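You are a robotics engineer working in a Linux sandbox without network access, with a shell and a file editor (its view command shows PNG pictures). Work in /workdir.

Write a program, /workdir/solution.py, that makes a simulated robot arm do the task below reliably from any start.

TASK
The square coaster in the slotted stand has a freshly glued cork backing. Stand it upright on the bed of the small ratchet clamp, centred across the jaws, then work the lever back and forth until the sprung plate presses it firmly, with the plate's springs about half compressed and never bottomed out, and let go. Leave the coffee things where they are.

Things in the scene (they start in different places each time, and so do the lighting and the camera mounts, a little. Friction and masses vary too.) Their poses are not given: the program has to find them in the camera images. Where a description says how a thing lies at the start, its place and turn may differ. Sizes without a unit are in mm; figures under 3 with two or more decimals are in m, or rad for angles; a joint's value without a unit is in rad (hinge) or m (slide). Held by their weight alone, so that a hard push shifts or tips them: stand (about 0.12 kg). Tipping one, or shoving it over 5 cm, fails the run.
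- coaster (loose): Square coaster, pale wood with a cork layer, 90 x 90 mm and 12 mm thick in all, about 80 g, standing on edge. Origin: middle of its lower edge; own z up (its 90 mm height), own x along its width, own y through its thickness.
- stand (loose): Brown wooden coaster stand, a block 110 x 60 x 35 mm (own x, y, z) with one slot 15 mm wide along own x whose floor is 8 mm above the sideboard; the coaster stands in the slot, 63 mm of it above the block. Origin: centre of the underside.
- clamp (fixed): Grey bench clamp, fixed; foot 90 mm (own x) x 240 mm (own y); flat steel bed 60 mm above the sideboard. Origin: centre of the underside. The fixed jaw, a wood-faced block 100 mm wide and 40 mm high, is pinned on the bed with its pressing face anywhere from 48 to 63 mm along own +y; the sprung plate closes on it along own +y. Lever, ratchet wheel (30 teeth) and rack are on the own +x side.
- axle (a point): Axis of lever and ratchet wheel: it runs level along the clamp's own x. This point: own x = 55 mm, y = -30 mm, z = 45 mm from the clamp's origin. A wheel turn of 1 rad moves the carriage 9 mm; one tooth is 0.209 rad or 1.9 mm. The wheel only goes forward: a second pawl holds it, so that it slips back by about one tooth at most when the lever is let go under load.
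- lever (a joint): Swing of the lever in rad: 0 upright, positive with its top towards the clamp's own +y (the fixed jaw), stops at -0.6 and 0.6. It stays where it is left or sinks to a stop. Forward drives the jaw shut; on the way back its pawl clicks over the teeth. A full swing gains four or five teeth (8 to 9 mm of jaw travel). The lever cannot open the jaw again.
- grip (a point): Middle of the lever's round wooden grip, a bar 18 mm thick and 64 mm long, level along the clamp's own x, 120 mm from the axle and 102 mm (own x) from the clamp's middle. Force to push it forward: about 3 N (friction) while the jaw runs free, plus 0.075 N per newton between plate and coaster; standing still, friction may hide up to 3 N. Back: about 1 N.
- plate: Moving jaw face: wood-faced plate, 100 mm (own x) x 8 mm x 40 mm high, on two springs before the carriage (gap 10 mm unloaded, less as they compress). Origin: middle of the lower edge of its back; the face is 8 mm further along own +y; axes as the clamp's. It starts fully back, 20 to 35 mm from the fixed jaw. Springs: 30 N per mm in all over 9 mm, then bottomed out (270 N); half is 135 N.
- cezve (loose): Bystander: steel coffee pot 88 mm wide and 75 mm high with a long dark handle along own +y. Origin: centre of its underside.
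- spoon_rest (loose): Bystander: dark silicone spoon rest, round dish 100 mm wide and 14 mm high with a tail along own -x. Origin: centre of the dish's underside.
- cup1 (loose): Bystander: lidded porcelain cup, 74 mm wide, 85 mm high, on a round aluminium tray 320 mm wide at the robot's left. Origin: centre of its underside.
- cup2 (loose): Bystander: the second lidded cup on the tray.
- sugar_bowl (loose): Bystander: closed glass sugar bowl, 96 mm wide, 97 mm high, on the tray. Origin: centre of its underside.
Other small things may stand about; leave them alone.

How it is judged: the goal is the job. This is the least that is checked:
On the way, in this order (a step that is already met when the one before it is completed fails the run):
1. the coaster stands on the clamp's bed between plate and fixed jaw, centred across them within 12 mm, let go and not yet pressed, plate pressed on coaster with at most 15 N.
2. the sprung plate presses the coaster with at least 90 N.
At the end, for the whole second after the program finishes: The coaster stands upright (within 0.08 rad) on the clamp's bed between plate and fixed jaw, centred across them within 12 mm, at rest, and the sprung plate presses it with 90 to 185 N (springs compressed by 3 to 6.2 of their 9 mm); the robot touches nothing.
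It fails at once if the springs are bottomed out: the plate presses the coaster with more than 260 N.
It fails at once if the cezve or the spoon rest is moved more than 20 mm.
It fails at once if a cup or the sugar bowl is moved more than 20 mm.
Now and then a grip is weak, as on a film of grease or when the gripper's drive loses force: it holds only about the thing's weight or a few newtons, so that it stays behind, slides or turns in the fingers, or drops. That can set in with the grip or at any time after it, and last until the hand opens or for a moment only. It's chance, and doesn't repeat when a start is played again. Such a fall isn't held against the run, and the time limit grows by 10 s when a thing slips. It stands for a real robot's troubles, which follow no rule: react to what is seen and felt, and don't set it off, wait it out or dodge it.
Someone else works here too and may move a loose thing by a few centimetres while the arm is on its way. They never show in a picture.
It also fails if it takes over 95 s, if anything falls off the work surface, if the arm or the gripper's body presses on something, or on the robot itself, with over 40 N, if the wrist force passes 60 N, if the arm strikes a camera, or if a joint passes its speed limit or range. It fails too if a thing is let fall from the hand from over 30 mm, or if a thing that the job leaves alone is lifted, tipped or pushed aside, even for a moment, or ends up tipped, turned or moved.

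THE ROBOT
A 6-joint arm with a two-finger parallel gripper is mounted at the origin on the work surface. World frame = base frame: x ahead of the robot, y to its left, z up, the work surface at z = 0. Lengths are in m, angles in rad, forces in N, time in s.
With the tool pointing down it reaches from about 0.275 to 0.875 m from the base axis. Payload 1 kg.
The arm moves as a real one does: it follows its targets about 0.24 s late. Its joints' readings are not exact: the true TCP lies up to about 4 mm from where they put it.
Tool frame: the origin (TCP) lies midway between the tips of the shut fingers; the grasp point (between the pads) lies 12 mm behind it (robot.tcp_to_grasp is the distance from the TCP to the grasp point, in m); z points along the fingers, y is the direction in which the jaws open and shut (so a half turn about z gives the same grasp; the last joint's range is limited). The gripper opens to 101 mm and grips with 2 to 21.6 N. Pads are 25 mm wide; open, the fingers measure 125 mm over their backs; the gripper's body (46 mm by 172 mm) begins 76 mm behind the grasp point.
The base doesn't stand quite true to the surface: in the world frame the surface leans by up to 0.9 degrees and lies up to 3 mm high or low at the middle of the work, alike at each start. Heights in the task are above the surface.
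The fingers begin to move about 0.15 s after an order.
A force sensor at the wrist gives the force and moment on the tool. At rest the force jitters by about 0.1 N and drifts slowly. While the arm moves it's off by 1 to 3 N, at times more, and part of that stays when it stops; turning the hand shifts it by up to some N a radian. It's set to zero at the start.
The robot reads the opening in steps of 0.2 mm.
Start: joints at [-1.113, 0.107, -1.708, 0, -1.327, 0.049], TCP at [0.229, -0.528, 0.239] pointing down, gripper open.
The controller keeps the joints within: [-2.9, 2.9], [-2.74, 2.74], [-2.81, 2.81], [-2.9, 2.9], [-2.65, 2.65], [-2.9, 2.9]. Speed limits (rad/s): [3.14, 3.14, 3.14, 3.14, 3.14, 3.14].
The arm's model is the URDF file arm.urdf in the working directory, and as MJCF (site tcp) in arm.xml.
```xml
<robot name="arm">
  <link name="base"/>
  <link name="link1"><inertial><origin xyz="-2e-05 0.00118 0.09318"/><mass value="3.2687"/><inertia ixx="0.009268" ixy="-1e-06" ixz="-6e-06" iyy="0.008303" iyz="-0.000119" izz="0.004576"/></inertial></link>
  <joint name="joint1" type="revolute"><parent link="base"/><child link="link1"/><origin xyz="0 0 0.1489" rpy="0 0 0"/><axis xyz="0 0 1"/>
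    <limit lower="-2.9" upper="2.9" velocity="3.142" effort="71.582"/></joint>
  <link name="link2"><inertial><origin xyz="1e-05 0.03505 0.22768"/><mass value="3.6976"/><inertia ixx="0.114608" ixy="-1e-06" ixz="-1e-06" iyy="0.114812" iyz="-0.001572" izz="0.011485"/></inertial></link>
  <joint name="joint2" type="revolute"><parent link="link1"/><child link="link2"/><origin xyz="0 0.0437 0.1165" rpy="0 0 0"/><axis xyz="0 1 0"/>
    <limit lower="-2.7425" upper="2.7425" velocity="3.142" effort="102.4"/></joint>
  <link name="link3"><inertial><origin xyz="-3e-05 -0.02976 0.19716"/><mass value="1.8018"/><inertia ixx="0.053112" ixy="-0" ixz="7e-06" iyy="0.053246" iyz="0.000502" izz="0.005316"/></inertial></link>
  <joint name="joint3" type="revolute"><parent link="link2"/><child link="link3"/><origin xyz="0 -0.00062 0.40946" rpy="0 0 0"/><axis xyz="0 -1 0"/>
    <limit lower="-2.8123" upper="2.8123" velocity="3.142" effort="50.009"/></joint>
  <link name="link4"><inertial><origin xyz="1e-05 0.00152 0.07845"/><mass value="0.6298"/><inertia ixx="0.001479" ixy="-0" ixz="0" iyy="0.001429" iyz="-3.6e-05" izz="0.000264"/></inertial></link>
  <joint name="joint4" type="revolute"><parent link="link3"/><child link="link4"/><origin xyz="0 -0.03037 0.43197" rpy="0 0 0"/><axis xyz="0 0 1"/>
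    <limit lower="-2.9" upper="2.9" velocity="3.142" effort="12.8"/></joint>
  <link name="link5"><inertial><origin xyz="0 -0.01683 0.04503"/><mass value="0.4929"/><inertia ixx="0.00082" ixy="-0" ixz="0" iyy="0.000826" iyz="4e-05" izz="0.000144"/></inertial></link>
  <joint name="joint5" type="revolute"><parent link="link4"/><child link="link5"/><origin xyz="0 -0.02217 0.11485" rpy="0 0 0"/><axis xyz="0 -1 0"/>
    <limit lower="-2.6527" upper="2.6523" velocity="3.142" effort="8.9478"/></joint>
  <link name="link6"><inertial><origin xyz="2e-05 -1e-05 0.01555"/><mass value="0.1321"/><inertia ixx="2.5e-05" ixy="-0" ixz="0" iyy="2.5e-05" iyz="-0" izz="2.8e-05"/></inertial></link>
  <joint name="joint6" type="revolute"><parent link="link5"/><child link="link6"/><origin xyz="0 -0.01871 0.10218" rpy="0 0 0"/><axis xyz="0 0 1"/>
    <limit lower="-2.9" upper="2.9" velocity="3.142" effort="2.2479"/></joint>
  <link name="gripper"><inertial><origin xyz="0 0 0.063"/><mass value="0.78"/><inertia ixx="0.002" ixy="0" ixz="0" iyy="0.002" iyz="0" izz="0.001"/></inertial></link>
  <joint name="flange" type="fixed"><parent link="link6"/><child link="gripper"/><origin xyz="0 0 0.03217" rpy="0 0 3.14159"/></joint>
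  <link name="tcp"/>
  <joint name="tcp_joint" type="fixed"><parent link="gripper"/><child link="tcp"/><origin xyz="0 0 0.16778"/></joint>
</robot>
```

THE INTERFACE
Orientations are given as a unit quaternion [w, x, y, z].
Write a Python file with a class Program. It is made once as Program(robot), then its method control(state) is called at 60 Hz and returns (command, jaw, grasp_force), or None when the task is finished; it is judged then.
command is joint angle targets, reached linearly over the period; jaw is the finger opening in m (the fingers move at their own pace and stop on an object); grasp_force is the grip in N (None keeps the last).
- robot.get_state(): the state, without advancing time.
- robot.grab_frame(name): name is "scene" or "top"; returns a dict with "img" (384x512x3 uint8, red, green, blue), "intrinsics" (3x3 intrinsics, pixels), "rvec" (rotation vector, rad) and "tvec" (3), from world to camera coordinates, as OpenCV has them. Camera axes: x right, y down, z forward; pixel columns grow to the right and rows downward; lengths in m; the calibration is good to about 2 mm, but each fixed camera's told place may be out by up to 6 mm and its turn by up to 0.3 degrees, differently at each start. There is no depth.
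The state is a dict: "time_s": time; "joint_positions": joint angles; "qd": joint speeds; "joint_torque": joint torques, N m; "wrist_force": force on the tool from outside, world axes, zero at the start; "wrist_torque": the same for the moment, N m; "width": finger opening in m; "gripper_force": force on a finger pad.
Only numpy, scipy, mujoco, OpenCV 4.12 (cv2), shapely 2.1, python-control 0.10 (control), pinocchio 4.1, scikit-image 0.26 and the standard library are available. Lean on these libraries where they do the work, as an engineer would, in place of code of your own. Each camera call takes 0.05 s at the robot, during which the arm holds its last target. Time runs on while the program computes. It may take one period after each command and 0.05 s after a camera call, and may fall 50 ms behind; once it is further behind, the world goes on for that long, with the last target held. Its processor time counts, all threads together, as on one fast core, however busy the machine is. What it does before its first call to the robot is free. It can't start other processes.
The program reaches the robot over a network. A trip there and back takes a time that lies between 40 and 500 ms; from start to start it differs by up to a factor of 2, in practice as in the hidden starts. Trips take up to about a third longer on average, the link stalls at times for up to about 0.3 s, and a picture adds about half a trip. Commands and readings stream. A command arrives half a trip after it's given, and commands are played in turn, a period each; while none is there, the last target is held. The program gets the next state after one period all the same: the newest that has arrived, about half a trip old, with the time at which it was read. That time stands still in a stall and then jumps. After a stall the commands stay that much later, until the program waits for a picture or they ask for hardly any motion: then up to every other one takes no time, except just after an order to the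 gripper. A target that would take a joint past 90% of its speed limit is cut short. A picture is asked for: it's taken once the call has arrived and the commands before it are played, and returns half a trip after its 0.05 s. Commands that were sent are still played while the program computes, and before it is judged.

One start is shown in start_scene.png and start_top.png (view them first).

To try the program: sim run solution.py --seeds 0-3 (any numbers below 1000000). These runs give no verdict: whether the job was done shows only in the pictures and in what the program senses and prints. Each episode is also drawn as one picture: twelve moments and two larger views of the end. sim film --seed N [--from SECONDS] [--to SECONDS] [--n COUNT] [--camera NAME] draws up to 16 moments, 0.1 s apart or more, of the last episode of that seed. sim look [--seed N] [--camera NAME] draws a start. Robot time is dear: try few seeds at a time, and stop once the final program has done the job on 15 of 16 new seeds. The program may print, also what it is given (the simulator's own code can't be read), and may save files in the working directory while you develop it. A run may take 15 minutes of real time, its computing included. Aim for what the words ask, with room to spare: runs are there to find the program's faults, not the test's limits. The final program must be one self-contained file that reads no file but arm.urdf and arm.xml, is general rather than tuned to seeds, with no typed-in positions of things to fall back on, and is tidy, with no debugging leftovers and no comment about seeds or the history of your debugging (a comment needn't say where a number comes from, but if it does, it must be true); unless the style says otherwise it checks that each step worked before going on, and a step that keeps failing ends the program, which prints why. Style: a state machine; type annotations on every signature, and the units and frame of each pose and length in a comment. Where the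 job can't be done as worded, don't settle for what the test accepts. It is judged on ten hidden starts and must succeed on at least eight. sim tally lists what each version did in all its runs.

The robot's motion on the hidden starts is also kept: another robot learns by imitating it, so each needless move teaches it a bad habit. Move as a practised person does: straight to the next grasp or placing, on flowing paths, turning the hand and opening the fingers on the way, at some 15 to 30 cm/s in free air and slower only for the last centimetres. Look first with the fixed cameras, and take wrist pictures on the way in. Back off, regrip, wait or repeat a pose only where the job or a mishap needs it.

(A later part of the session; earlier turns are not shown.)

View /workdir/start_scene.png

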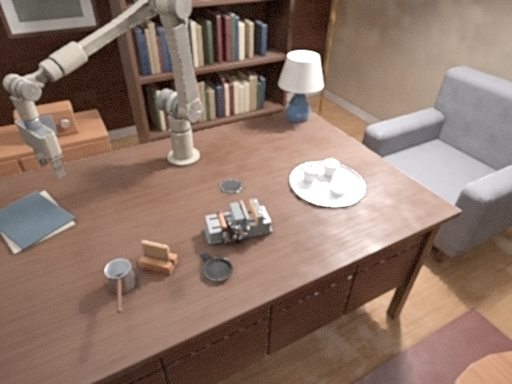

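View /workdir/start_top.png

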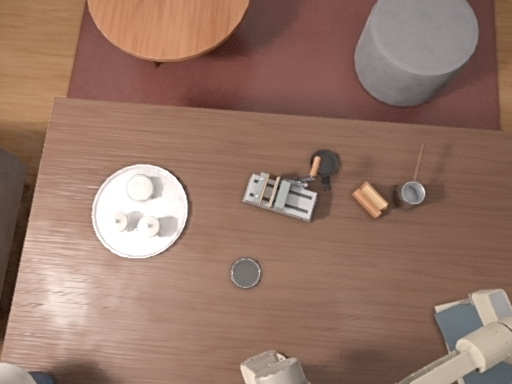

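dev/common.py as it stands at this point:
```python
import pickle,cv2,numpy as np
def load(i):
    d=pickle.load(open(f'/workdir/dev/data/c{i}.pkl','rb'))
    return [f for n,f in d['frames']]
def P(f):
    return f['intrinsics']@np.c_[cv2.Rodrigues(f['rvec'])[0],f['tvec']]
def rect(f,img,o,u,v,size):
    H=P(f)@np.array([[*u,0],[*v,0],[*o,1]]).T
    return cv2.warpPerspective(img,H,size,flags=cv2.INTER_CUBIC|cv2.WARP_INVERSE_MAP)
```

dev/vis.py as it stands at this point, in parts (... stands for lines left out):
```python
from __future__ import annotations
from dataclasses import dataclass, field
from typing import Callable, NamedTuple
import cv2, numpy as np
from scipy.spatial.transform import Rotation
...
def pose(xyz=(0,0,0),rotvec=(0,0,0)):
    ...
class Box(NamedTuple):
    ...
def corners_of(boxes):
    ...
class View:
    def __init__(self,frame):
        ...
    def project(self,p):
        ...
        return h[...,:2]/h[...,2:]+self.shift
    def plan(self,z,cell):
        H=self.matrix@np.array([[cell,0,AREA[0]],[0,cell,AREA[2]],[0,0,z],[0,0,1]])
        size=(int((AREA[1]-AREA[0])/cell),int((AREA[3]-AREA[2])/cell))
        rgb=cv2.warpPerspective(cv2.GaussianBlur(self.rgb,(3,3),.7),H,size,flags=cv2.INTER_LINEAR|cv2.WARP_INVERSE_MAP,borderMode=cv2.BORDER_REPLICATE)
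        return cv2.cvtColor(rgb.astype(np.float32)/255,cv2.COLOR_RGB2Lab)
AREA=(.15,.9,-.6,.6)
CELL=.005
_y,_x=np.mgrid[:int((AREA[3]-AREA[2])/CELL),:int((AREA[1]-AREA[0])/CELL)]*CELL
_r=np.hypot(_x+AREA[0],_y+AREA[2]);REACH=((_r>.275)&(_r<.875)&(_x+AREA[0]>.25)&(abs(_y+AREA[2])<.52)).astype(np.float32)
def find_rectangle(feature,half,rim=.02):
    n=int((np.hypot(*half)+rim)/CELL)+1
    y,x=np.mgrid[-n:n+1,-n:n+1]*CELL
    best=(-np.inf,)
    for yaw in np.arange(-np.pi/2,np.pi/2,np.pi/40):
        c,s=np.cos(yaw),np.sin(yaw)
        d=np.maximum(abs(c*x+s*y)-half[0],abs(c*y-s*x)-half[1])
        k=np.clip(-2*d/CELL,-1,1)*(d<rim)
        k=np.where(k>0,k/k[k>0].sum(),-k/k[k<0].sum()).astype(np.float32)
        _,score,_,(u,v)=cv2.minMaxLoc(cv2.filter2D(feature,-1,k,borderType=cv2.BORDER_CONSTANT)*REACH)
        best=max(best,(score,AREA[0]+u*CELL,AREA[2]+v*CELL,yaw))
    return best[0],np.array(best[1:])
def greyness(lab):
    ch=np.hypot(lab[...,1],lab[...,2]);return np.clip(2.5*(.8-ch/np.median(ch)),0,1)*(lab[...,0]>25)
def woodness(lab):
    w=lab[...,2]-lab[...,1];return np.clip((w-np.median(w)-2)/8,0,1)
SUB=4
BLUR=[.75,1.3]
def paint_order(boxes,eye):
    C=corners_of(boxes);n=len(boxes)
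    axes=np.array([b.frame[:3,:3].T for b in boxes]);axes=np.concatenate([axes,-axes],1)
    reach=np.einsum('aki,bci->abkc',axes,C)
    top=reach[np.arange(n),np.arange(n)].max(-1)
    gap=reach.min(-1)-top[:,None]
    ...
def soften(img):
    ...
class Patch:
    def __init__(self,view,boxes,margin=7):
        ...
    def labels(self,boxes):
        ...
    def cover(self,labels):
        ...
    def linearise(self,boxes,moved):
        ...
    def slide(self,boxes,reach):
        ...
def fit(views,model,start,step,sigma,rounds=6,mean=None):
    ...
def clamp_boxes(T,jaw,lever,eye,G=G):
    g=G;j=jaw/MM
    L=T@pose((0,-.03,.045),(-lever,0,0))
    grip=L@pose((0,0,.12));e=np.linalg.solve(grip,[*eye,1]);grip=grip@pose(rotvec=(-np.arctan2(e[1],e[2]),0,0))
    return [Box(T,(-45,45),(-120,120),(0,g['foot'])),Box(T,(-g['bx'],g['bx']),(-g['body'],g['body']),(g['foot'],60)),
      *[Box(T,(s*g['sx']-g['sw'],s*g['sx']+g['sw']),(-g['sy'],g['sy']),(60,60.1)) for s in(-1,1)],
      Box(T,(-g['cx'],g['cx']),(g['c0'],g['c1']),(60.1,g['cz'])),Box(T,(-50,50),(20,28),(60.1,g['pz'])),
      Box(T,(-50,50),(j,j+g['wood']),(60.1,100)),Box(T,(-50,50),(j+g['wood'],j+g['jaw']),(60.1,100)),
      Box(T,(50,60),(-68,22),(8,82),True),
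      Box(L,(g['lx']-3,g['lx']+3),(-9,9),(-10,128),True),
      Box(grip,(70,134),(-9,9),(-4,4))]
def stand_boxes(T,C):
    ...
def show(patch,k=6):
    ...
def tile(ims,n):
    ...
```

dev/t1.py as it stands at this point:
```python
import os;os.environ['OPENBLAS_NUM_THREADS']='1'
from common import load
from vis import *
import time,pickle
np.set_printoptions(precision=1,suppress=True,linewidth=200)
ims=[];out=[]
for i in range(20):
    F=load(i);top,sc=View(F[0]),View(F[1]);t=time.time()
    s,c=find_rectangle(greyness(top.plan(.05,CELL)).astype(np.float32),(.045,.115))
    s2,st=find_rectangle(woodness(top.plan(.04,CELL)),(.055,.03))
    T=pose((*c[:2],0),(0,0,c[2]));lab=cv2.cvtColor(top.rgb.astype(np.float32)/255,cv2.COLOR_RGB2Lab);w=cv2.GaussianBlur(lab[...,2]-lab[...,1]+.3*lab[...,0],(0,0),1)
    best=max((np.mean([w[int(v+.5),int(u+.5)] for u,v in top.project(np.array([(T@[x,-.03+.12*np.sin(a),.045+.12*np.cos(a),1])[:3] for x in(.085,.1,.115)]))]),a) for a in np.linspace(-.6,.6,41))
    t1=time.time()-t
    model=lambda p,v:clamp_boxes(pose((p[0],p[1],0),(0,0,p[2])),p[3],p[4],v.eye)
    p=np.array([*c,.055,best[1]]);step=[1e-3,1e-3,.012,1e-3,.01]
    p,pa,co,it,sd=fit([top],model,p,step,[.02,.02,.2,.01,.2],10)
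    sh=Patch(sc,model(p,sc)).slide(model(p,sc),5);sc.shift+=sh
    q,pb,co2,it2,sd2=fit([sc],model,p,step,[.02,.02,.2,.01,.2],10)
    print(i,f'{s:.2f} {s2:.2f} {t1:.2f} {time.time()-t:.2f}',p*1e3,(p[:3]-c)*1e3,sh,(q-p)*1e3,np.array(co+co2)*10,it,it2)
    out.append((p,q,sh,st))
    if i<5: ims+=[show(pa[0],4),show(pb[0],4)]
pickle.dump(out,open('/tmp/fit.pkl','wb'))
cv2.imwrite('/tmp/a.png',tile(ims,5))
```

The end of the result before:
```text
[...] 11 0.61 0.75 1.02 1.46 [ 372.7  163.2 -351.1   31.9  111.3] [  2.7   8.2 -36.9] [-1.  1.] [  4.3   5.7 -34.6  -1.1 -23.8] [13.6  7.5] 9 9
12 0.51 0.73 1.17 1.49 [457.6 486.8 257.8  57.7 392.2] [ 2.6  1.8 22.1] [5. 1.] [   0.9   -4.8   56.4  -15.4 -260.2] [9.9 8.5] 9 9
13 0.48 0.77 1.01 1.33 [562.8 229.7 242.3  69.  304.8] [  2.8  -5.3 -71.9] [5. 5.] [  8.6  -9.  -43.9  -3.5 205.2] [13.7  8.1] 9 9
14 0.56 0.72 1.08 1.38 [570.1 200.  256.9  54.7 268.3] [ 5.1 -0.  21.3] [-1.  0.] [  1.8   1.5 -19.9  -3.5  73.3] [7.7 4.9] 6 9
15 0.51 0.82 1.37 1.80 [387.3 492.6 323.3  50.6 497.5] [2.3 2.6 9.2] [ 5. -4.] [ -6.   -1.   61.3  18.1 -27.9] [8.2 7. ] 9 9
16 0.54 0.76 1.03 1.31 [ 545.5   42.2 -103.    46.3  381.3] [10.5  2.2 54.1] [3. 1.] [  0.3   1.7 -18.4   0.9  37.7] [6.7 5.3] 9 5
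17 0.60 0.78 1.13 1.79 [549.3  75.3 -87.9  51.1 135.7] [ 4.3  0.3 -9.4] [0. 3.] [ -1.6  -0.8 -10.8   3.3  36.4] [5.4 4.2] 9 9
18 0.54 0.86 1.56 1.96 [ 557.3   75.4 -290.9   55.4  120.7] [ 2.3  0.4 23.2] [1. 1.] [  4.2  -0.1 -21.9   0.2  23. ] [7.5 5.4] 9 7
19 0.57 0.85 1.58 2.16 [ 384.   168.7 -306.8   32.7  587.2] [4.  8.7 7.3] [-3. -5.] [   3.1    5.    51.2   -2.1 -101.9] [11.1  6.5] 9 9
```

```bash
cd /workdir; python - <<'E'
s=open('dev/vis.py').read()
a=s.index('def find_rectangle');b=s.index('def woodness')
s=s[:a]+'''from scipy import fft
class RectangleFinder:
    YAWS=np.arange(-np.pi/2,np.pi/2,np.pi/60)
    def __init__(self,length,width,rim=.02):
        rows,cols=REACH.shape
        y,x=np.meshgrid(fft.fftfreq(rows,1/rows)*CELL,fft.fftfreq(cols,1/cols)*CELL,indexing='ij')
        c,s=np.cos(self.YAWS)[:,None,None],np.sin(self.YAWS)[:,None,None]
        d=np.maximum(abs(c*x+s*y)-length/2,abs(c*y-s*x)-width/2)
        inside,ring=np.clip(-2*d/CELL,0,1),np.clip(2*d/CELL,0,1)*np.clip((rim-d)/CELL,0,1)
        k=inside/inside.sum((1,2),keepdims=True)-ring/ring.sum((1,2),keepdims=True)
        self.spectra=fft.rfft2(k.astype(np.float32))
    def find(self,feature):
        score=fft.irfft2(fft.rfft2(feature.astype(np.float32))*self.spectra,REACH.shape)*REACH
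        k,v,u=np.unravel_index(score.argmax(),score.shape)
        return score[k,v,u],np.array([AREA[0]+u*CELL,AREA[2]+v*CELL,self.YAWS[k]])
def greyness(lab):
    ch=np.hypot(lab[...,1],lab[...,2]);g=np.clip(4*(.8-ch/np.median(ch)),0,1).astype(np.float32)
    g=cv2.morphologyEx(g,cv2.MORPH_CLOSE,np.ones((5,5)))
    return g-cv2.morphologyEx(g,cv2.MORPH_OPEN,cv2.getStructuringElement(cv2.MORPH_ELLIPSE,(31,31)))
'''+s[b:]
s=s.replace('AREA=(.15,.9,-.6,.6)','AREA=(.15,.95,-.64,.64)')
open('dev/vis.py','w').write(s)
s=open('dev/t1.py').read()
s=s.replace("ims=[];out=[]","ims=[];out=[];FC=RectangleFinder(.095,.23);FS=RectangleFinder(.11,.06)")
s=s.replace("find_rectangle(greyness(top.plan(.05,CELL)).astype(np.float32),(.045,.115))","FC.find(greyness(top.plan(.04,CELL)))").replace("find_rectangle(woodness(top.plan(.04,CELL)),(.055,.03))","FS.find(woodness(top.plan(.04,CELL)))")
open('dev/t1.py','w').write(s)
E
python dev/t1.py
```

View /tmp/a.png

```text
0 0.65 0.73 0.27 0.72 [ 455.6  158.7 -331.9   58.1  270.7] [ 0.6  3.7 34.7] [ 0. -2.] [ -3.2  -0.4 -12.5   2.3  19.3] [7.6 4.2] 9 9
1 0.43 0.80 0.10 0.50 [  583.8  -350.3 -1443.7    69.    563.5] [-11.2   9.7 -30. ] [-5.  5.] [  15.8  -14.  -144.3   -7.8    7.9] [4.7 3.4] 9 9
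2 0.63 0.88 0.07 0.32 [ 484.   166.8 -279.2   57.5 -427.7] [-1.   1.8 34.9] [ 0. -1.] [  1.9   0.1 -11.6  -3.1  14.2] [6.3 5.1] 8 6
3 0.60 0.79 0.07 0.36 [ 450.4   57.4   64.8   54.6 -333.7] [ 0.4 -2.6 12.4] [0. 1.] [ -0.1   1.5 -15.2  -1.   39. ] [7.7 4.1] 9 7
4 0.58 0.79 0.08 0.40 [ 621.7   61.8 -291.2   50.8 -299. ] [ 6.7 -3.2 23. ] [ 1. -1.] [ 0.7 -1.2 -6.5 -1.2 11.4] [5.9 4.7] 9 8
5 0.49 0.79 0.07 0.41 [420.5 224.    6.8  55.1 728.6] [ -9.5  -6.  -97.9] [5. 5.] [  13.9   -4.   -80.3   -6.7 -137.5] [12.2  7.3] 9 9
6 0.48 0.81 0.07 0.32 [ 571.3   58.1  -79.1   54.6 -102.1] [ 6.3 -1.9 25.6] [1. 1.] [ -3.4  -0.9 -14.6   1.1  13.6] [6.  4.9] 7 5
7 0.59 0.82 0.07 0.42 [ 600.6   95.2 -179.3   59.1  375.7] [ 5.6  0.2 30.1] [ 1. -1.] [  0.9   0.6 -20.2   1.8 -71.2] [7.1 5.1] 9 9
8 0.63 0.77 0.06 0.37 [ 480.5   84.7  202.5   52.6 -114.6] [ 0.5  4.7 45.4] [1. 3.] [ -2.   -0.1  -9.    4.  -12.7] [7.3 4.8] 9 9
9 0.43 0.81 0.07 0.43 [  661.4  -228.6 -1309.5    45.     39.9] [ -3.6  11.4 -52.9] [-3.  5.] [   1.9   -1.8 -244.5   11.5  160.7] [5.7 6.5] 9 9
10 0.60 0.84 0.07 0.31 [ 567.8  -30.6 -247.2   46.4  363.5] [ 2.8 -5.6 67. ] [2. 0.] [ 1.5 -1.4 -3.6  1.  22.4] [6.4 3.9] 9 4
11 0.60 0.75 0.10 0.42 [ 388.9  208.2 -328.2   60.6 -312.1] [-1.1 -1.8 38.4] [0. 1.] [  2.3  -2.6 -19.1  -0.4  25.4] [8.2 4.8] 7 9
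12 0.45 0.74 0.08 0.55 [  580.6  -406.9 -1103.9    44.   -285.1] [-4.4  8.1 48. ] [-3.  5.] [-8.4  3.2 49.6 -9.4 10.1] [6.2 5.7] 9 9
13 0.45 0.77 0.08 0.41 [560.4 239.5  15.4  62.7 498.2] [  -9.6   -5.5 -141.7] [5. 3.] [ -1.5   6.  -45.9  -8.5 -20.8] [12.3 10.1] 9 9
14 0.44 0.72 0.07 0.43 [ 616.2 -439.8 1276.2   43.2   72. ] [-3.8 15.2 19.6] [-2. -3.] [ -3.9   1.7 -14.5   1.8  70.8] [3.4 2.9] 9 9
15 0.48 0.80 0.08 0.43 [  366.6   121.4 -1283.     35.2   227.2] [-3.4  1.4 25.9] [5. 2.] [ -1.6   2.7 -14.3  -3.6 141.8] [8.  6.7] 9 9
16 0.44 0.76 0.07 0.47 [  646.4  -159.6 -1372.2    67.3  -356.9] [ -3.6  10.4 -10.9] [-5.  5.] [  -0.6   -8.6 -107.8    2.5   26.6] [6.3 6.7] 9 9
17 0.59 0.78 0.07 0.38 [549.3  75.3 -88.   51.3 135.4] [ 4.3 -4.7 16.7] [0. 3.] [ -1.6  -0.7 -10.2   3.2  34.7] [5.4 4.2] 9 9
18 0.53 0.85 0.09 0.47 [ 557.5   75.9 -292.9   57.2  117.1] [  7.5  -9.1 126. ] [1. 2.] [ -1.1   2.2 -19.2  -1.4  24. ] [7.7 5.5] 9 6
19 0.57 0.84 0.09 0.55 [ 387.7  188.3 -304.4   50.7  383.7] [2.7 8.3 9.8] [ 5. -1.] [ 1.6 -2.3 -1.3 11.2 58.1] [10.4  6. ] 9 9
```

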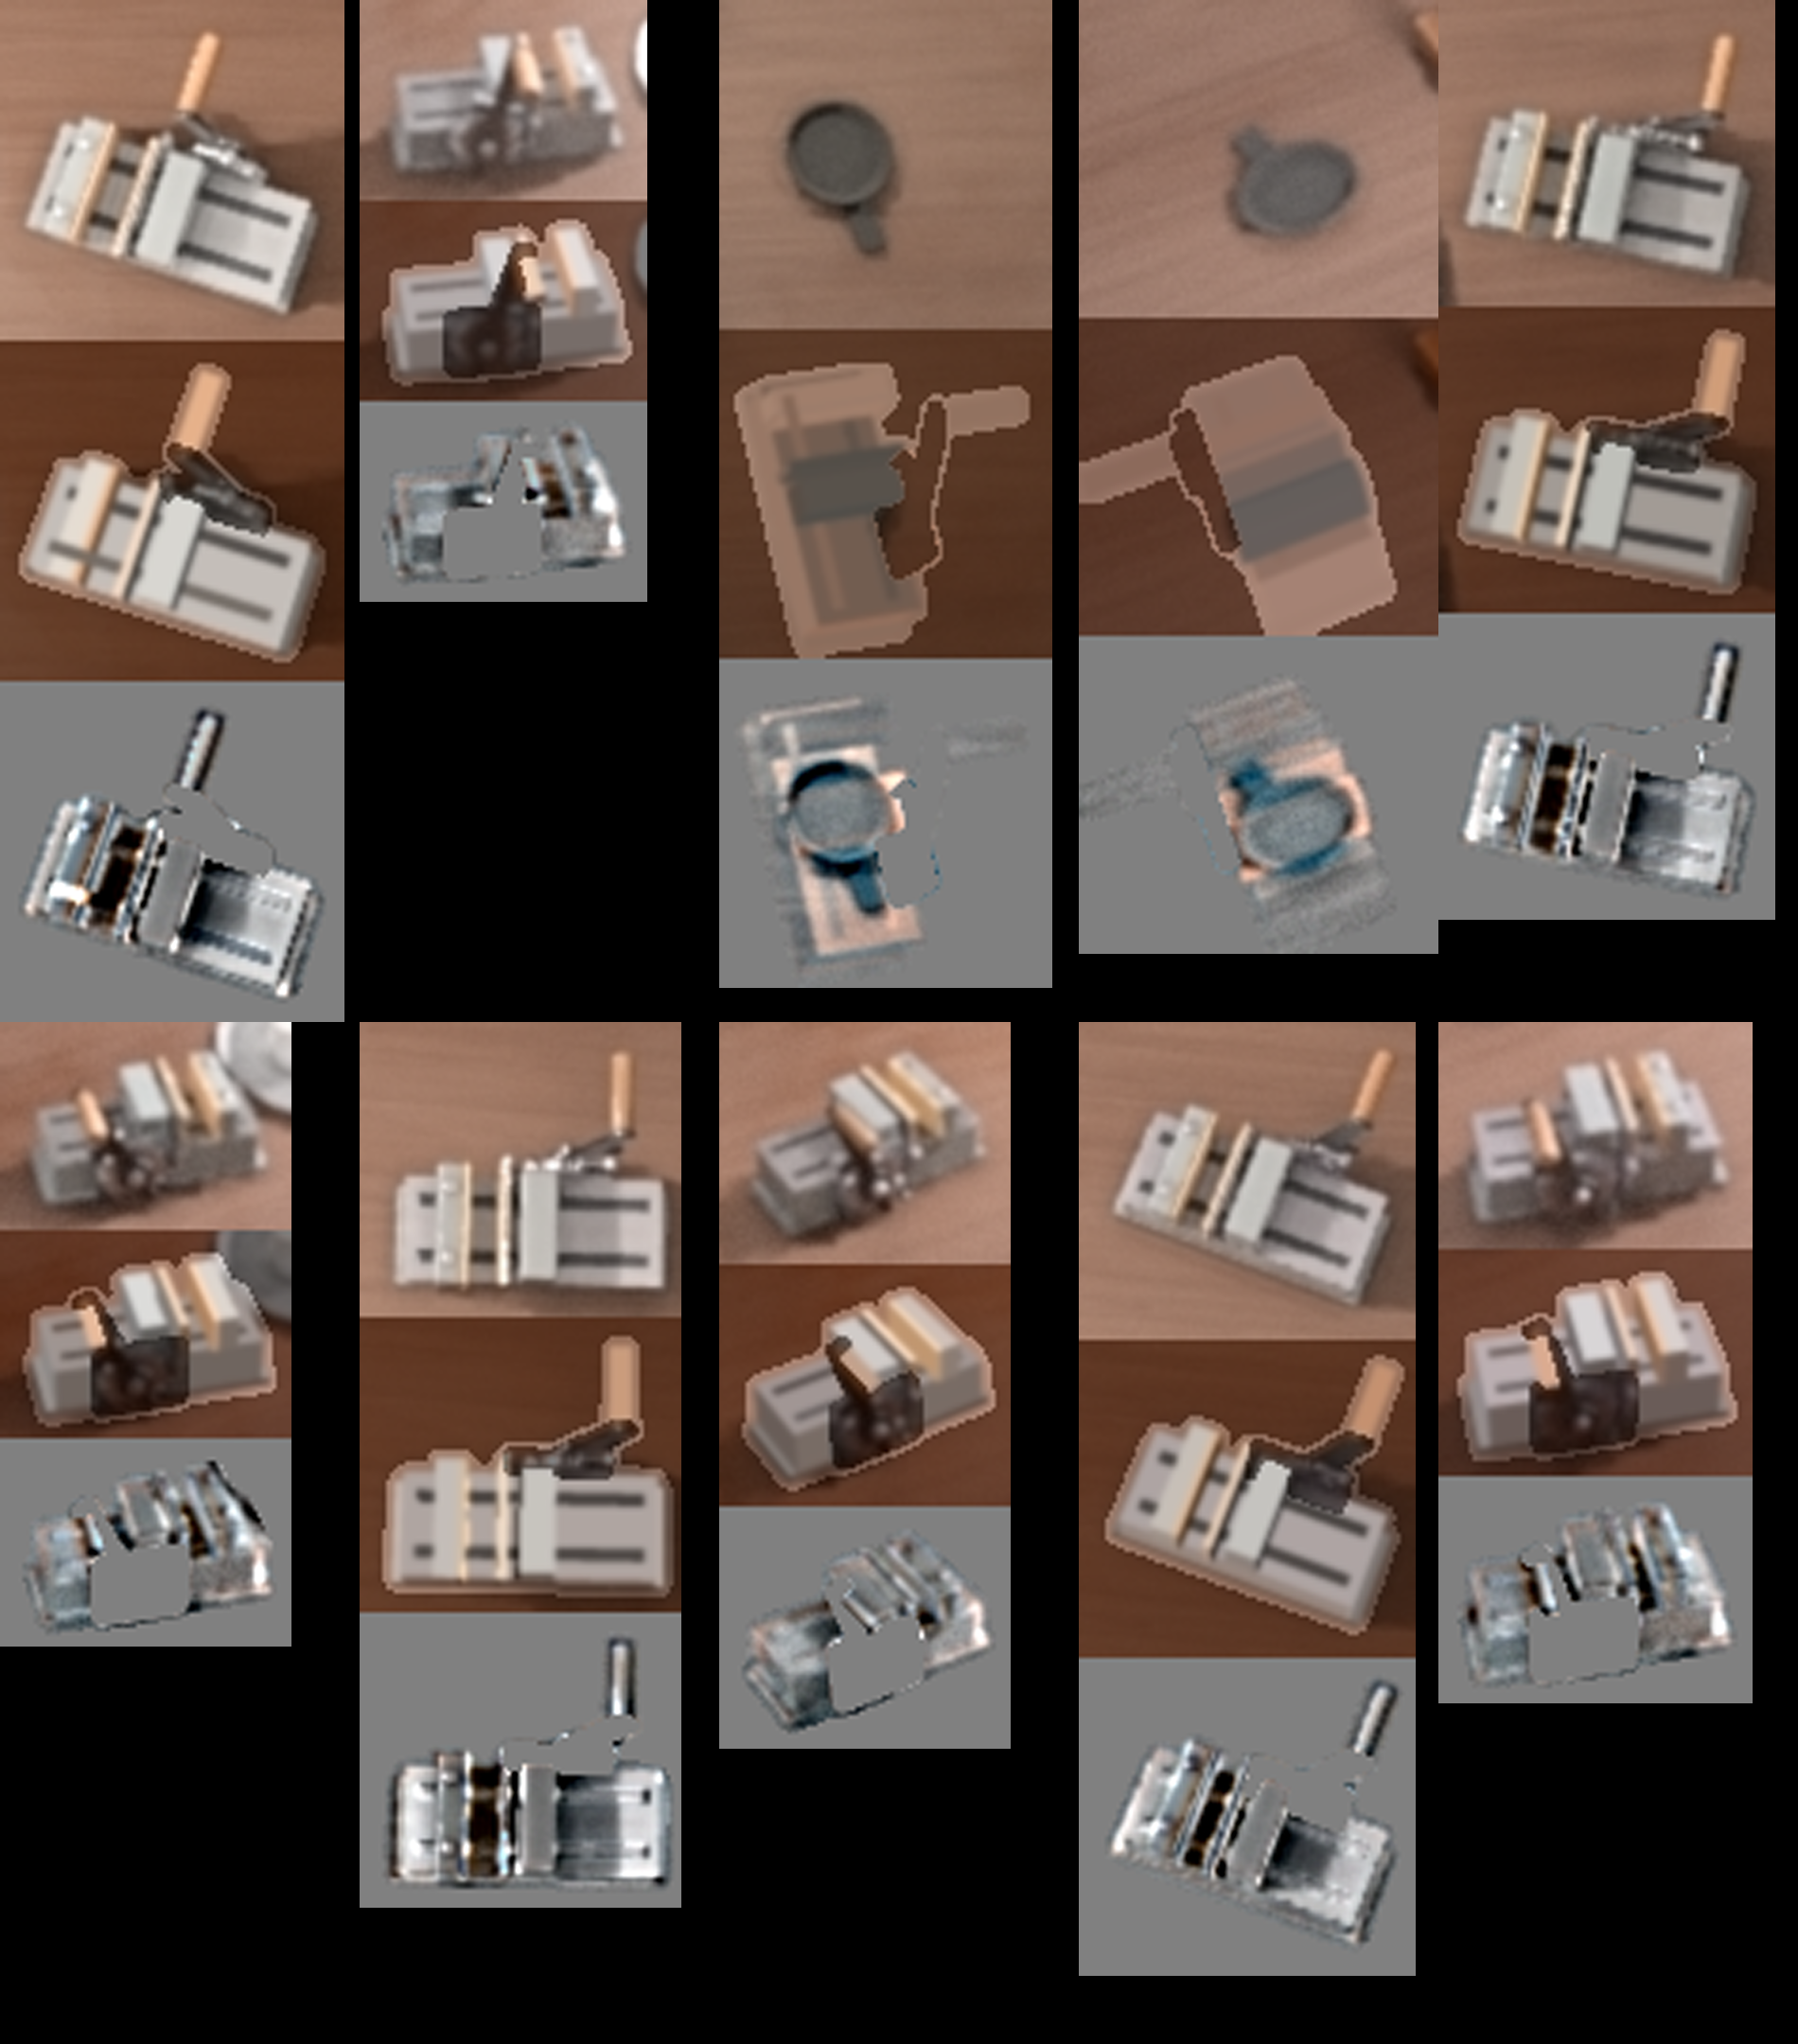

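```bash
cd /workdir; python - <<'E'
s=open('dev/vis.py').read()
s=s.replace("ch=np.hypot(lab[...,1],lab[...,2]);g=np.clip(4*(.8-ch/np.median(ch)),0,1).astype(np.float32)",
"ch=np.hypot(lab[...,1],lab[...,2])/(lab[...,0]+16);g=(np.clip(4*(.7-ch/np.median(ch)),0,1)*np.clip(5*(lab[...,0]/np.median(lab[...,0])-.7),0,1)).astype(np.float32)")
s=s.replace("BLUR=[.75,1.3]","BLUR=[.58,1.2]")
s=s.replace("""      *[Box(T,(s*g['sx']-g['sw'],s*g['sx']+g['sw']),(-g['sy'],g['sy']),(60,60.1)) for s in(-1,1)],
""","""      *[Box(T,(s*g['sx']-g['sw'],s*g['sx']+g['sw']),(-g['sy'],g['sy']),(60.05,60.1)) for s in(-1,1)],
      *[Box(T,(-g['bx'],g['bx']),y,(60,60.05)) for y in((-55,-5),(-5,24),(24,j+10))],
""")
open('dev/vis.py','w').write(s)
s=open('dev/t1.py').read()
s=s.replace("if i<5: ims+=[show(pa[0],4),show(pb[0],4)]","ims+=[cv2.cvtColor((greyness(top.plan(.04,CELL))*255).astype(np.uint8),8)]").replace("tile(ims,5)","tile(ims,10)")
open('dev/t1.py','w').write(s)
E
python dev/t1.py
```

View /tmp/a.png

```text
0 0.75 0.73 0.27 0.61 [ 456.2  159.3 -337.2   58.6  265.5] [ 1.2  4.3 29.3] [-1. -2.] [-2.   2.4 -9.   2.5 28.8] [6.  3.8] 9 4
1 0.73 0.80 0.06 0.33 [576.4 188.8 314.6  55.8 -86.5] [-3.6 -1.2  0.4] [-1.  2.] [ 2.2 -2.2 -8.4 -0.2 42.6] [4.2 3.9] 4 9
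2 0.76 0.88 0.07 0.34 [ 484.2  167.8 -281.6   58.2 -436.3] [-0.8  2.8 32.5] [ 0. -1.] [ 1.8 -0.8 -9.8 -1.8 14.6] [4.9 4.5] 8 4
3 0.77 0.79 0.07 0.34 [ 450.6   56.2   60.1   53.9 -318.8] [-4.4  1.2  7.8] [1. 1.] [ -2.2  -0.8 -10.1  -0.2  31.8] [4.9 4. ] 5 9
4 0.69 0.79 0.07 0.35 [ 622.3   62.8 -293.7   52.7 -308.4] [ 2.3  2.8 20.4] [ 1. -1.] [  0.2  -1.8  -4.4  -0.6 -18.5] [4.7 4.1] 7 5
5 0.77 0.79 0.09 0.42 [ 408.4  225.6 -154.5   56.2 -433.9] [-1.6  0.6  2.6] [-1.  0.] [ 5.2 -2.   0.7 -3.3 19.9] [5. 4.] 6 9
6 0.71 0.81 0.09 0.41 [ 571.6   58.5  -80.9   56.7 -105.3] [ 1.6 -1.5 23.8] [0. 1.] [ -1.8   2.  -12.2  -0.3  -3.2] [4.3 5.3] 4 7
7 0.69 0.82 0.07 0.57 [ 601.4   96.3 -185.    59.4  367.4] [ 6.4  1.3 24.5] [ 1. -1.] [  0.   -0.3 -16.1   1.  -38.6] [5.3 4.5] 9 9
8 0.76 0.77 0.10 0.45 [ 480.8   83.1  201.6   53.8 -107.2] [-4.2 -1.9 -7.9] [1. 2.] [  2.2  -0.8 -11.6   1.  -32.8] [4.8 4.3] 5 9
9 0.75 0.81 0.11 0.62 [559.9  94.4 195.7  61.1 436.1] [ -5.1  -0.6 -13.8] [-1. -2.] [  2.6  -0.6 -12.5   1.   24.5] [4.5 5.3] 9 9
10 0.71 0.84 0.07 0.36 [ 567.8  -30.8 -248.7   50.5  365.8] [ 2.8 -0.8 13.1] [2. 0.] [ 1.5 -1.1 -2.1 -0.9 17.4] [3.8 3.7] 8 6
11 0.77 0.75 0.06 0.26 [ 389.1  208.9 -324.3   60.6 -321.4] [ -0.9  -1.1 -10.2] [0. 1.] [  1.7  -3.  -19.6   0.9  24. ] [6.2 4.2] 4 5
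12 0.67 0.74 0.07 0.38 [ 501.6  235.6 -227.8   57.3 -351.8] [-3.4  0.6 34. ] [-1.  2.] [  5.5   0.1 -10.2  -6.2  23.1] [5.5 3.5] 6 9
13 0.69 0.77 0.07 0.38 [ 547.   231.9 -164.6   61.3 -476.3] [-3.   1.9 -7.5] [-1.  0.] [  1.6  -0.9 -21.9  -0.2  10. ] [5.1 5.4] 7 7
14 0.75 0.72 0.07 0.43 [569.5 201.5 257.   54.4 250.1] [-5.5 -3.5 -4.8] [-1.  0.] [  2.7   0.7 -20.5  -2.8  75.1] [6.5 4.2] 9 9
15 0.59 0.80 0.07 0.43 [ 497.5  239.7 -315.8   48.7 -116.9] [-2.5  4.7 50.8] [0. 1.] [  2.   -0.1 -23.1   0.2  -1.6] [5.7 4.9] 9 9
16 0.75 0.76 0.09 0.51 [ 545.6   43.2 -106.9   49.7  377.5] [-4.4 -1.8 -2.1] [3. 1.] [  0.4   0.8 -13.1  -1.9  38.5] [5.6 4.8] 7 9
17 0.73 0.78 0.07 0.38 [549.5  76.1 -89.   52.4 128.8] [-0.5  1.1 15.7] [0. 3.] [-1.7 -1.2 -9.3  1.7 31.6] [4.1 4.3] 5 6
18 0.78 0.85 0.08 0.49 [ 557.9   77.2 -293.2   55.   103.6] [-7.1  2.2 21. ] [1. 2.] [ -1.3   1.5 -14.5   1.5   9.4] [5.8 4.9] 9 4
19 0.61 0.84 0.07 0.39 [ 396.7  216.9 -298.    57.1  108.8] [ 1.7  6.9 16.2] [-2.  0.] [ -0.2   2.6 -16.    0.8   5.7] [5.  4.7] 9 6
```

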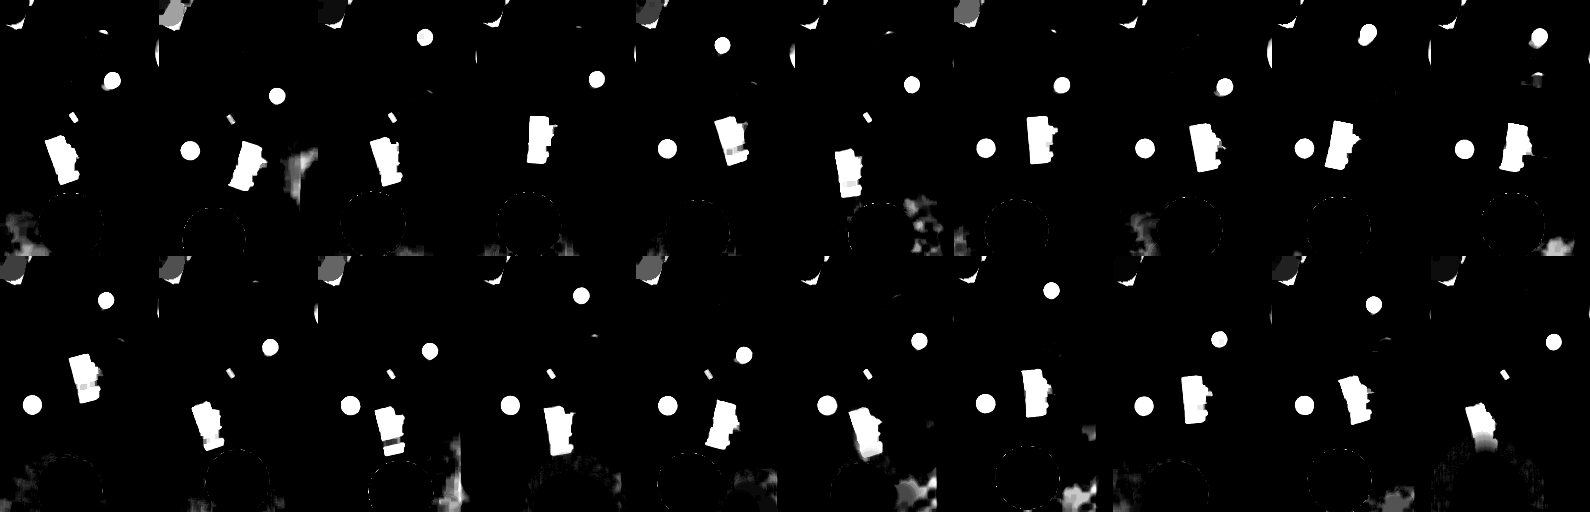

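```bash
cd /workdir; cat > dev/t2.py <<'E'
import os;os.environ['OPENBLAS_NUM_THREADS']='1'
from common import load
from vis import *
import vis,time,pickle
from multiprocessing import Pool
np.set_printoptions(precision=1,suppress=True,linewidth=220)
R=pickle.load(open('/tmp/fit.pkl','rb'))
keys=[k for k in G if k!='lx']
def one(a):
    i,g=a
    F=load(i);top,sc=View(F[0]),View(F[1]);p,q,sh,st=R[i];sc.shift+=sh
    def model(p,v):
        xy=p[:2] if v is top else p[5:7]
        return clamp_boxes(pose((*xy,0),(p[7],p[8],0))@pose(rotvec=(0,0,p[2])),p[3],p[4],v.eye,{**G,**dict(zip(keys,p[9:]))})
    p0=np.r_[p,q[:2],g]
    r=fit([top,sc],model,p0,[1e-3,1e-3,.012,1e-3,.01,1e-3,1e-3,.015,.015]+[1]*len(keys),[.02,.02,.2,.01,.2,.02,.02,.02,.02]+[3]*len(keys),8)
    return r[0],r[2]
g=np.array([0,0]+[G[k] for k in keys],float)
print(keys)
with Pool(4) as pool:
  for it in range(3):
    r=pool.map(one,[(i,g) for i in range(20)]);P=np.array([x[0][7:] for x in r]);g=np.median(P,0)
    print(g[:2]*1e3,g[2:],'\n  sd',P.std(0)[:2]*1e3,P.std(0)[2:],np.mean([x[1] for x in r],0)*100)
E
python dev/t2.py
cat > dev/t3.py <<'E'
import os;os.environ['OPENBLAS_NUM_THREADS']='1'
from common import load
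from vis import *
import time,pickle
np.set_printoptions(precision=1,suppress=True,linewidth=200)
R=pickle.load(open('/tmp/fit.pkl','rb'));ims=[]
for i in range(20):
    F=load(i);top,sc=View(F[0]),View(F[1]);pc,qc,sh,st=R[i]
    sc.shift+=sh+sc.project(np.r_[qc[:2],.06])-sc.project(np.r_[pc[:2],.06])
    def model(p,v):
        T=pose((*p[:2],0),(0,0,p[2]));return stand_boxes(T,T@pose((p[3],p[4],.008),(p[5],0,0)))
    p=np.r_[st,0,0,0];step=[1e-3,1e-3,.025,1e-3,1e-3,.015];sg=[.02,.02,.2,.005,.001,.02]
    t=time.time()
    p,pa,co,it,sd=fit([top],model,p,step,sg,12);t=time.time()-t
    q,pb,co2,it2,sd2=fit([sc],model,p,step,sg,12)
    print(i,f'{t:.2f}',p*1e3,(p[:3]-st)*1e3,(q-p)*1e3,np.array(co+co2)*10,it,it2)
    if i<10: ims+=[show(pa[0],4),show(pb[0],4)]
cv2.imwrite('/tmp/a.png',tile(ims,10))
E
python dev/t3.py
```

View /tmp/a.png

```text
['foot', 'body', 'bx', 'sx', 'sw', 'sy', 'c0', 'c1', 'cx', 'cz', 'wood', 'jaw', 'pz']
[-7.3 -3.8] [  7.2 110.6  45.2  23.9   4.5  97.8 -19.4   9.5  44.4 100.1   9.4  27.7 101.6] 
  sd [6.6 6.9] [1.7 0.6 0.3 0.2 1.3 1.  0.7 0.8 0.5 1.2 2.3 2.1 1.2] [47.9 43.3]
[-9.1 -5.8] [  7.  110.5  45.2  23.9   4.3  97.8 -19.4   9.5  44.4 100.2  10.3  27.5 102.2] 
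  sd [6.  6.7] [1.8 0.6 0.2 0.2 1.4 1.  0.8 0.8 0.5 1.3 3.  1.9 1.3] [48.2 42.9]
[-9.6 -7. ] [  6.8 110.5  45.2  23.9   4.3  97.8 -19.3   9.5  44.4 100.4  10.8  27.  102. ] 
  sd [5.7 6.7] [1.9 0.6 0.3 0.2 1.4 1.1 0.7 0.7 0.5 1.2 3.  1.8 1.2] [48.6 42.9]
0 0.09 [ 453.5 -219.4 -192.     0.8    0.1  -29.7] [  -1.5   -4.4 -192. ] [-0.9  1.6 -9.3  0.8 -0.  16.9] [3.8 3. ] 11 5
1 0.09 [ 540.6 -184.1   92.6   -4.1    0.   -12.1] [ 0.6  0.9 92.6] [-1.1 -4.7 -1.4  0.2  0.1  5.2] [2.9 5.5] 11 11
2 0.10 [ 490.  -283.   -87.8   -2.6    0.9  -37.4] [ -0.   -8.  -87.8] [ -0.9   4.8 -13.6   0.9  -0.1  34.6] [2.9 3.4] 11 10
3 0.09 [ 595.5 -361.3  293.2    3.1    1.5  -49.4] [ 0.5 -6.3 83.7] [-2.8  5.5 13.  -1.1 -0.6 29.6] [2.6 3.3] 11 11
4 0.09 [ 474.5 -328.1  484.5    7.3    0.7  -47.7] [ -0.5  -3.1 -39.1] [ 0.8 -5.1 23.   0.6 -0.8 -0.2] [2.6 2.9] 11 11
5 0.09 [ 530.2 -279.3  244.6    6.     0.6  -20.5] [-4.8 -4.3 35.2] [-3.5 -0.8 26.2  1.1 -0.7  0.8] [2.6 3.9] 11 11
6 0.09 [ 559.6 -341.4  189.3    3.3    1.5  -49.3] [ -0.4  -6.4 -20.1] [  0.3   2.7 -14.   -0.3  -0.9  29.5] [3.2 4.3] 11 11
7 0.09 [ 395.1 -263.  -127.4   -4.3    0.1  -17.2] [   0.1    2.  -127.4] [ -0.   -4.7 -22.1   2.2  -0.    4.7] [4.3 3.5] 11 9
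8 0.08 [ 488.5 -224.2 -363.    -0.4    0.4  -27.4] [ -1.5  -4.2 -48.8] [ -3.6   2.1 -21.6   4.7  -0.2  17. ] [3.3 2.7] 11 6
9 0.08 [ 582.5 -337.3   61.3    6.8    0.5  -27. ] [-2.5 -7.3 61.3] [-1.9  4.1  4.2  1.  -0.5 16.6] [3.3 3.4] 11 11
10 0.08 [ 533.  -254.7  143.4    4.2    0.9  -25.1] [ -2.   -4.7 143.4] [ 2.2  0.2 12.3 -1.5 -0.8 14.1] [3.2 3. ] 11 11
11 0.06 [ 541.9 -294.9 -635.9   -6.8   -0.2  -17.8] [-3.1  0.1 -7.6] [ -4.9  -5.3   3.1   0.4   0.1 -11.3] [4.  3.3] 8 11
12 0.08 [ 484.4 -202.8 -123.4   -2.5    1.1   -4.1] [  -0.6   -2.8 -123.4] [-7.9  2.5  7.6  6.3 -0.6  4.5] [3.  3.5] 11 11
13 0.08 [ 520.8 -171.4  251.3    3.4    0.2   -8.6] [-4.2 -1.4 41.9] [  0.4  -0.7  -8.4  -2.4   0.2 -15.8] [2.7 2.8] 11 11
14 0.09 [ 487.7 -251.7  381.1    0.3   -0.2  -14.8] [-2.3 -1.7 14.6] [-1.3 -2.  10.2 -1.2  0.2 -1. ] [2.7 3.8] 11 11
15 0.09 [ 509.2 -340.7  465.6   -8.1    0.3   -2.6] [-0.8 -0.7 -5.6] [ -6.9  -3.2 -12.    1.6  -0.5  -6.6] [2.2 5.2] 11 11
16 0.08 [ 481.3 -184.8  539.3    7.2    0.4   -6.1] [-3.7 -4.8 15.7] [  0.1  -0.5 -12.8   0.7  -0.1  -3.4] [2.9 4.7] 11 11
17 0.08 [ 434.6 -322.9  189.4    4.4    1.2  -33.8] [ -0.4  -2.9 189.4] [ 1.8 -3.6 -0.5 -1.4 -0.4 20.8] [2.2 2.9] 11 11
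18 0.05 [ 542.3 -305.6   87.6    6.1    0.7  -24.3] [-2.7 -5.6 87.6] [-7.8 -1.1 15.   6.5 -1.   4.4] [2.5 3.4] 7 11
19 0.07 [ 455.1 -250.8 -298.     0.9    0.6  -29.4] [ 0.1 -0.8 16.1] [ -5.8  -5.2 -22.4   0.4  -0.7  19.9] [3.3 2.7] 9 11
```

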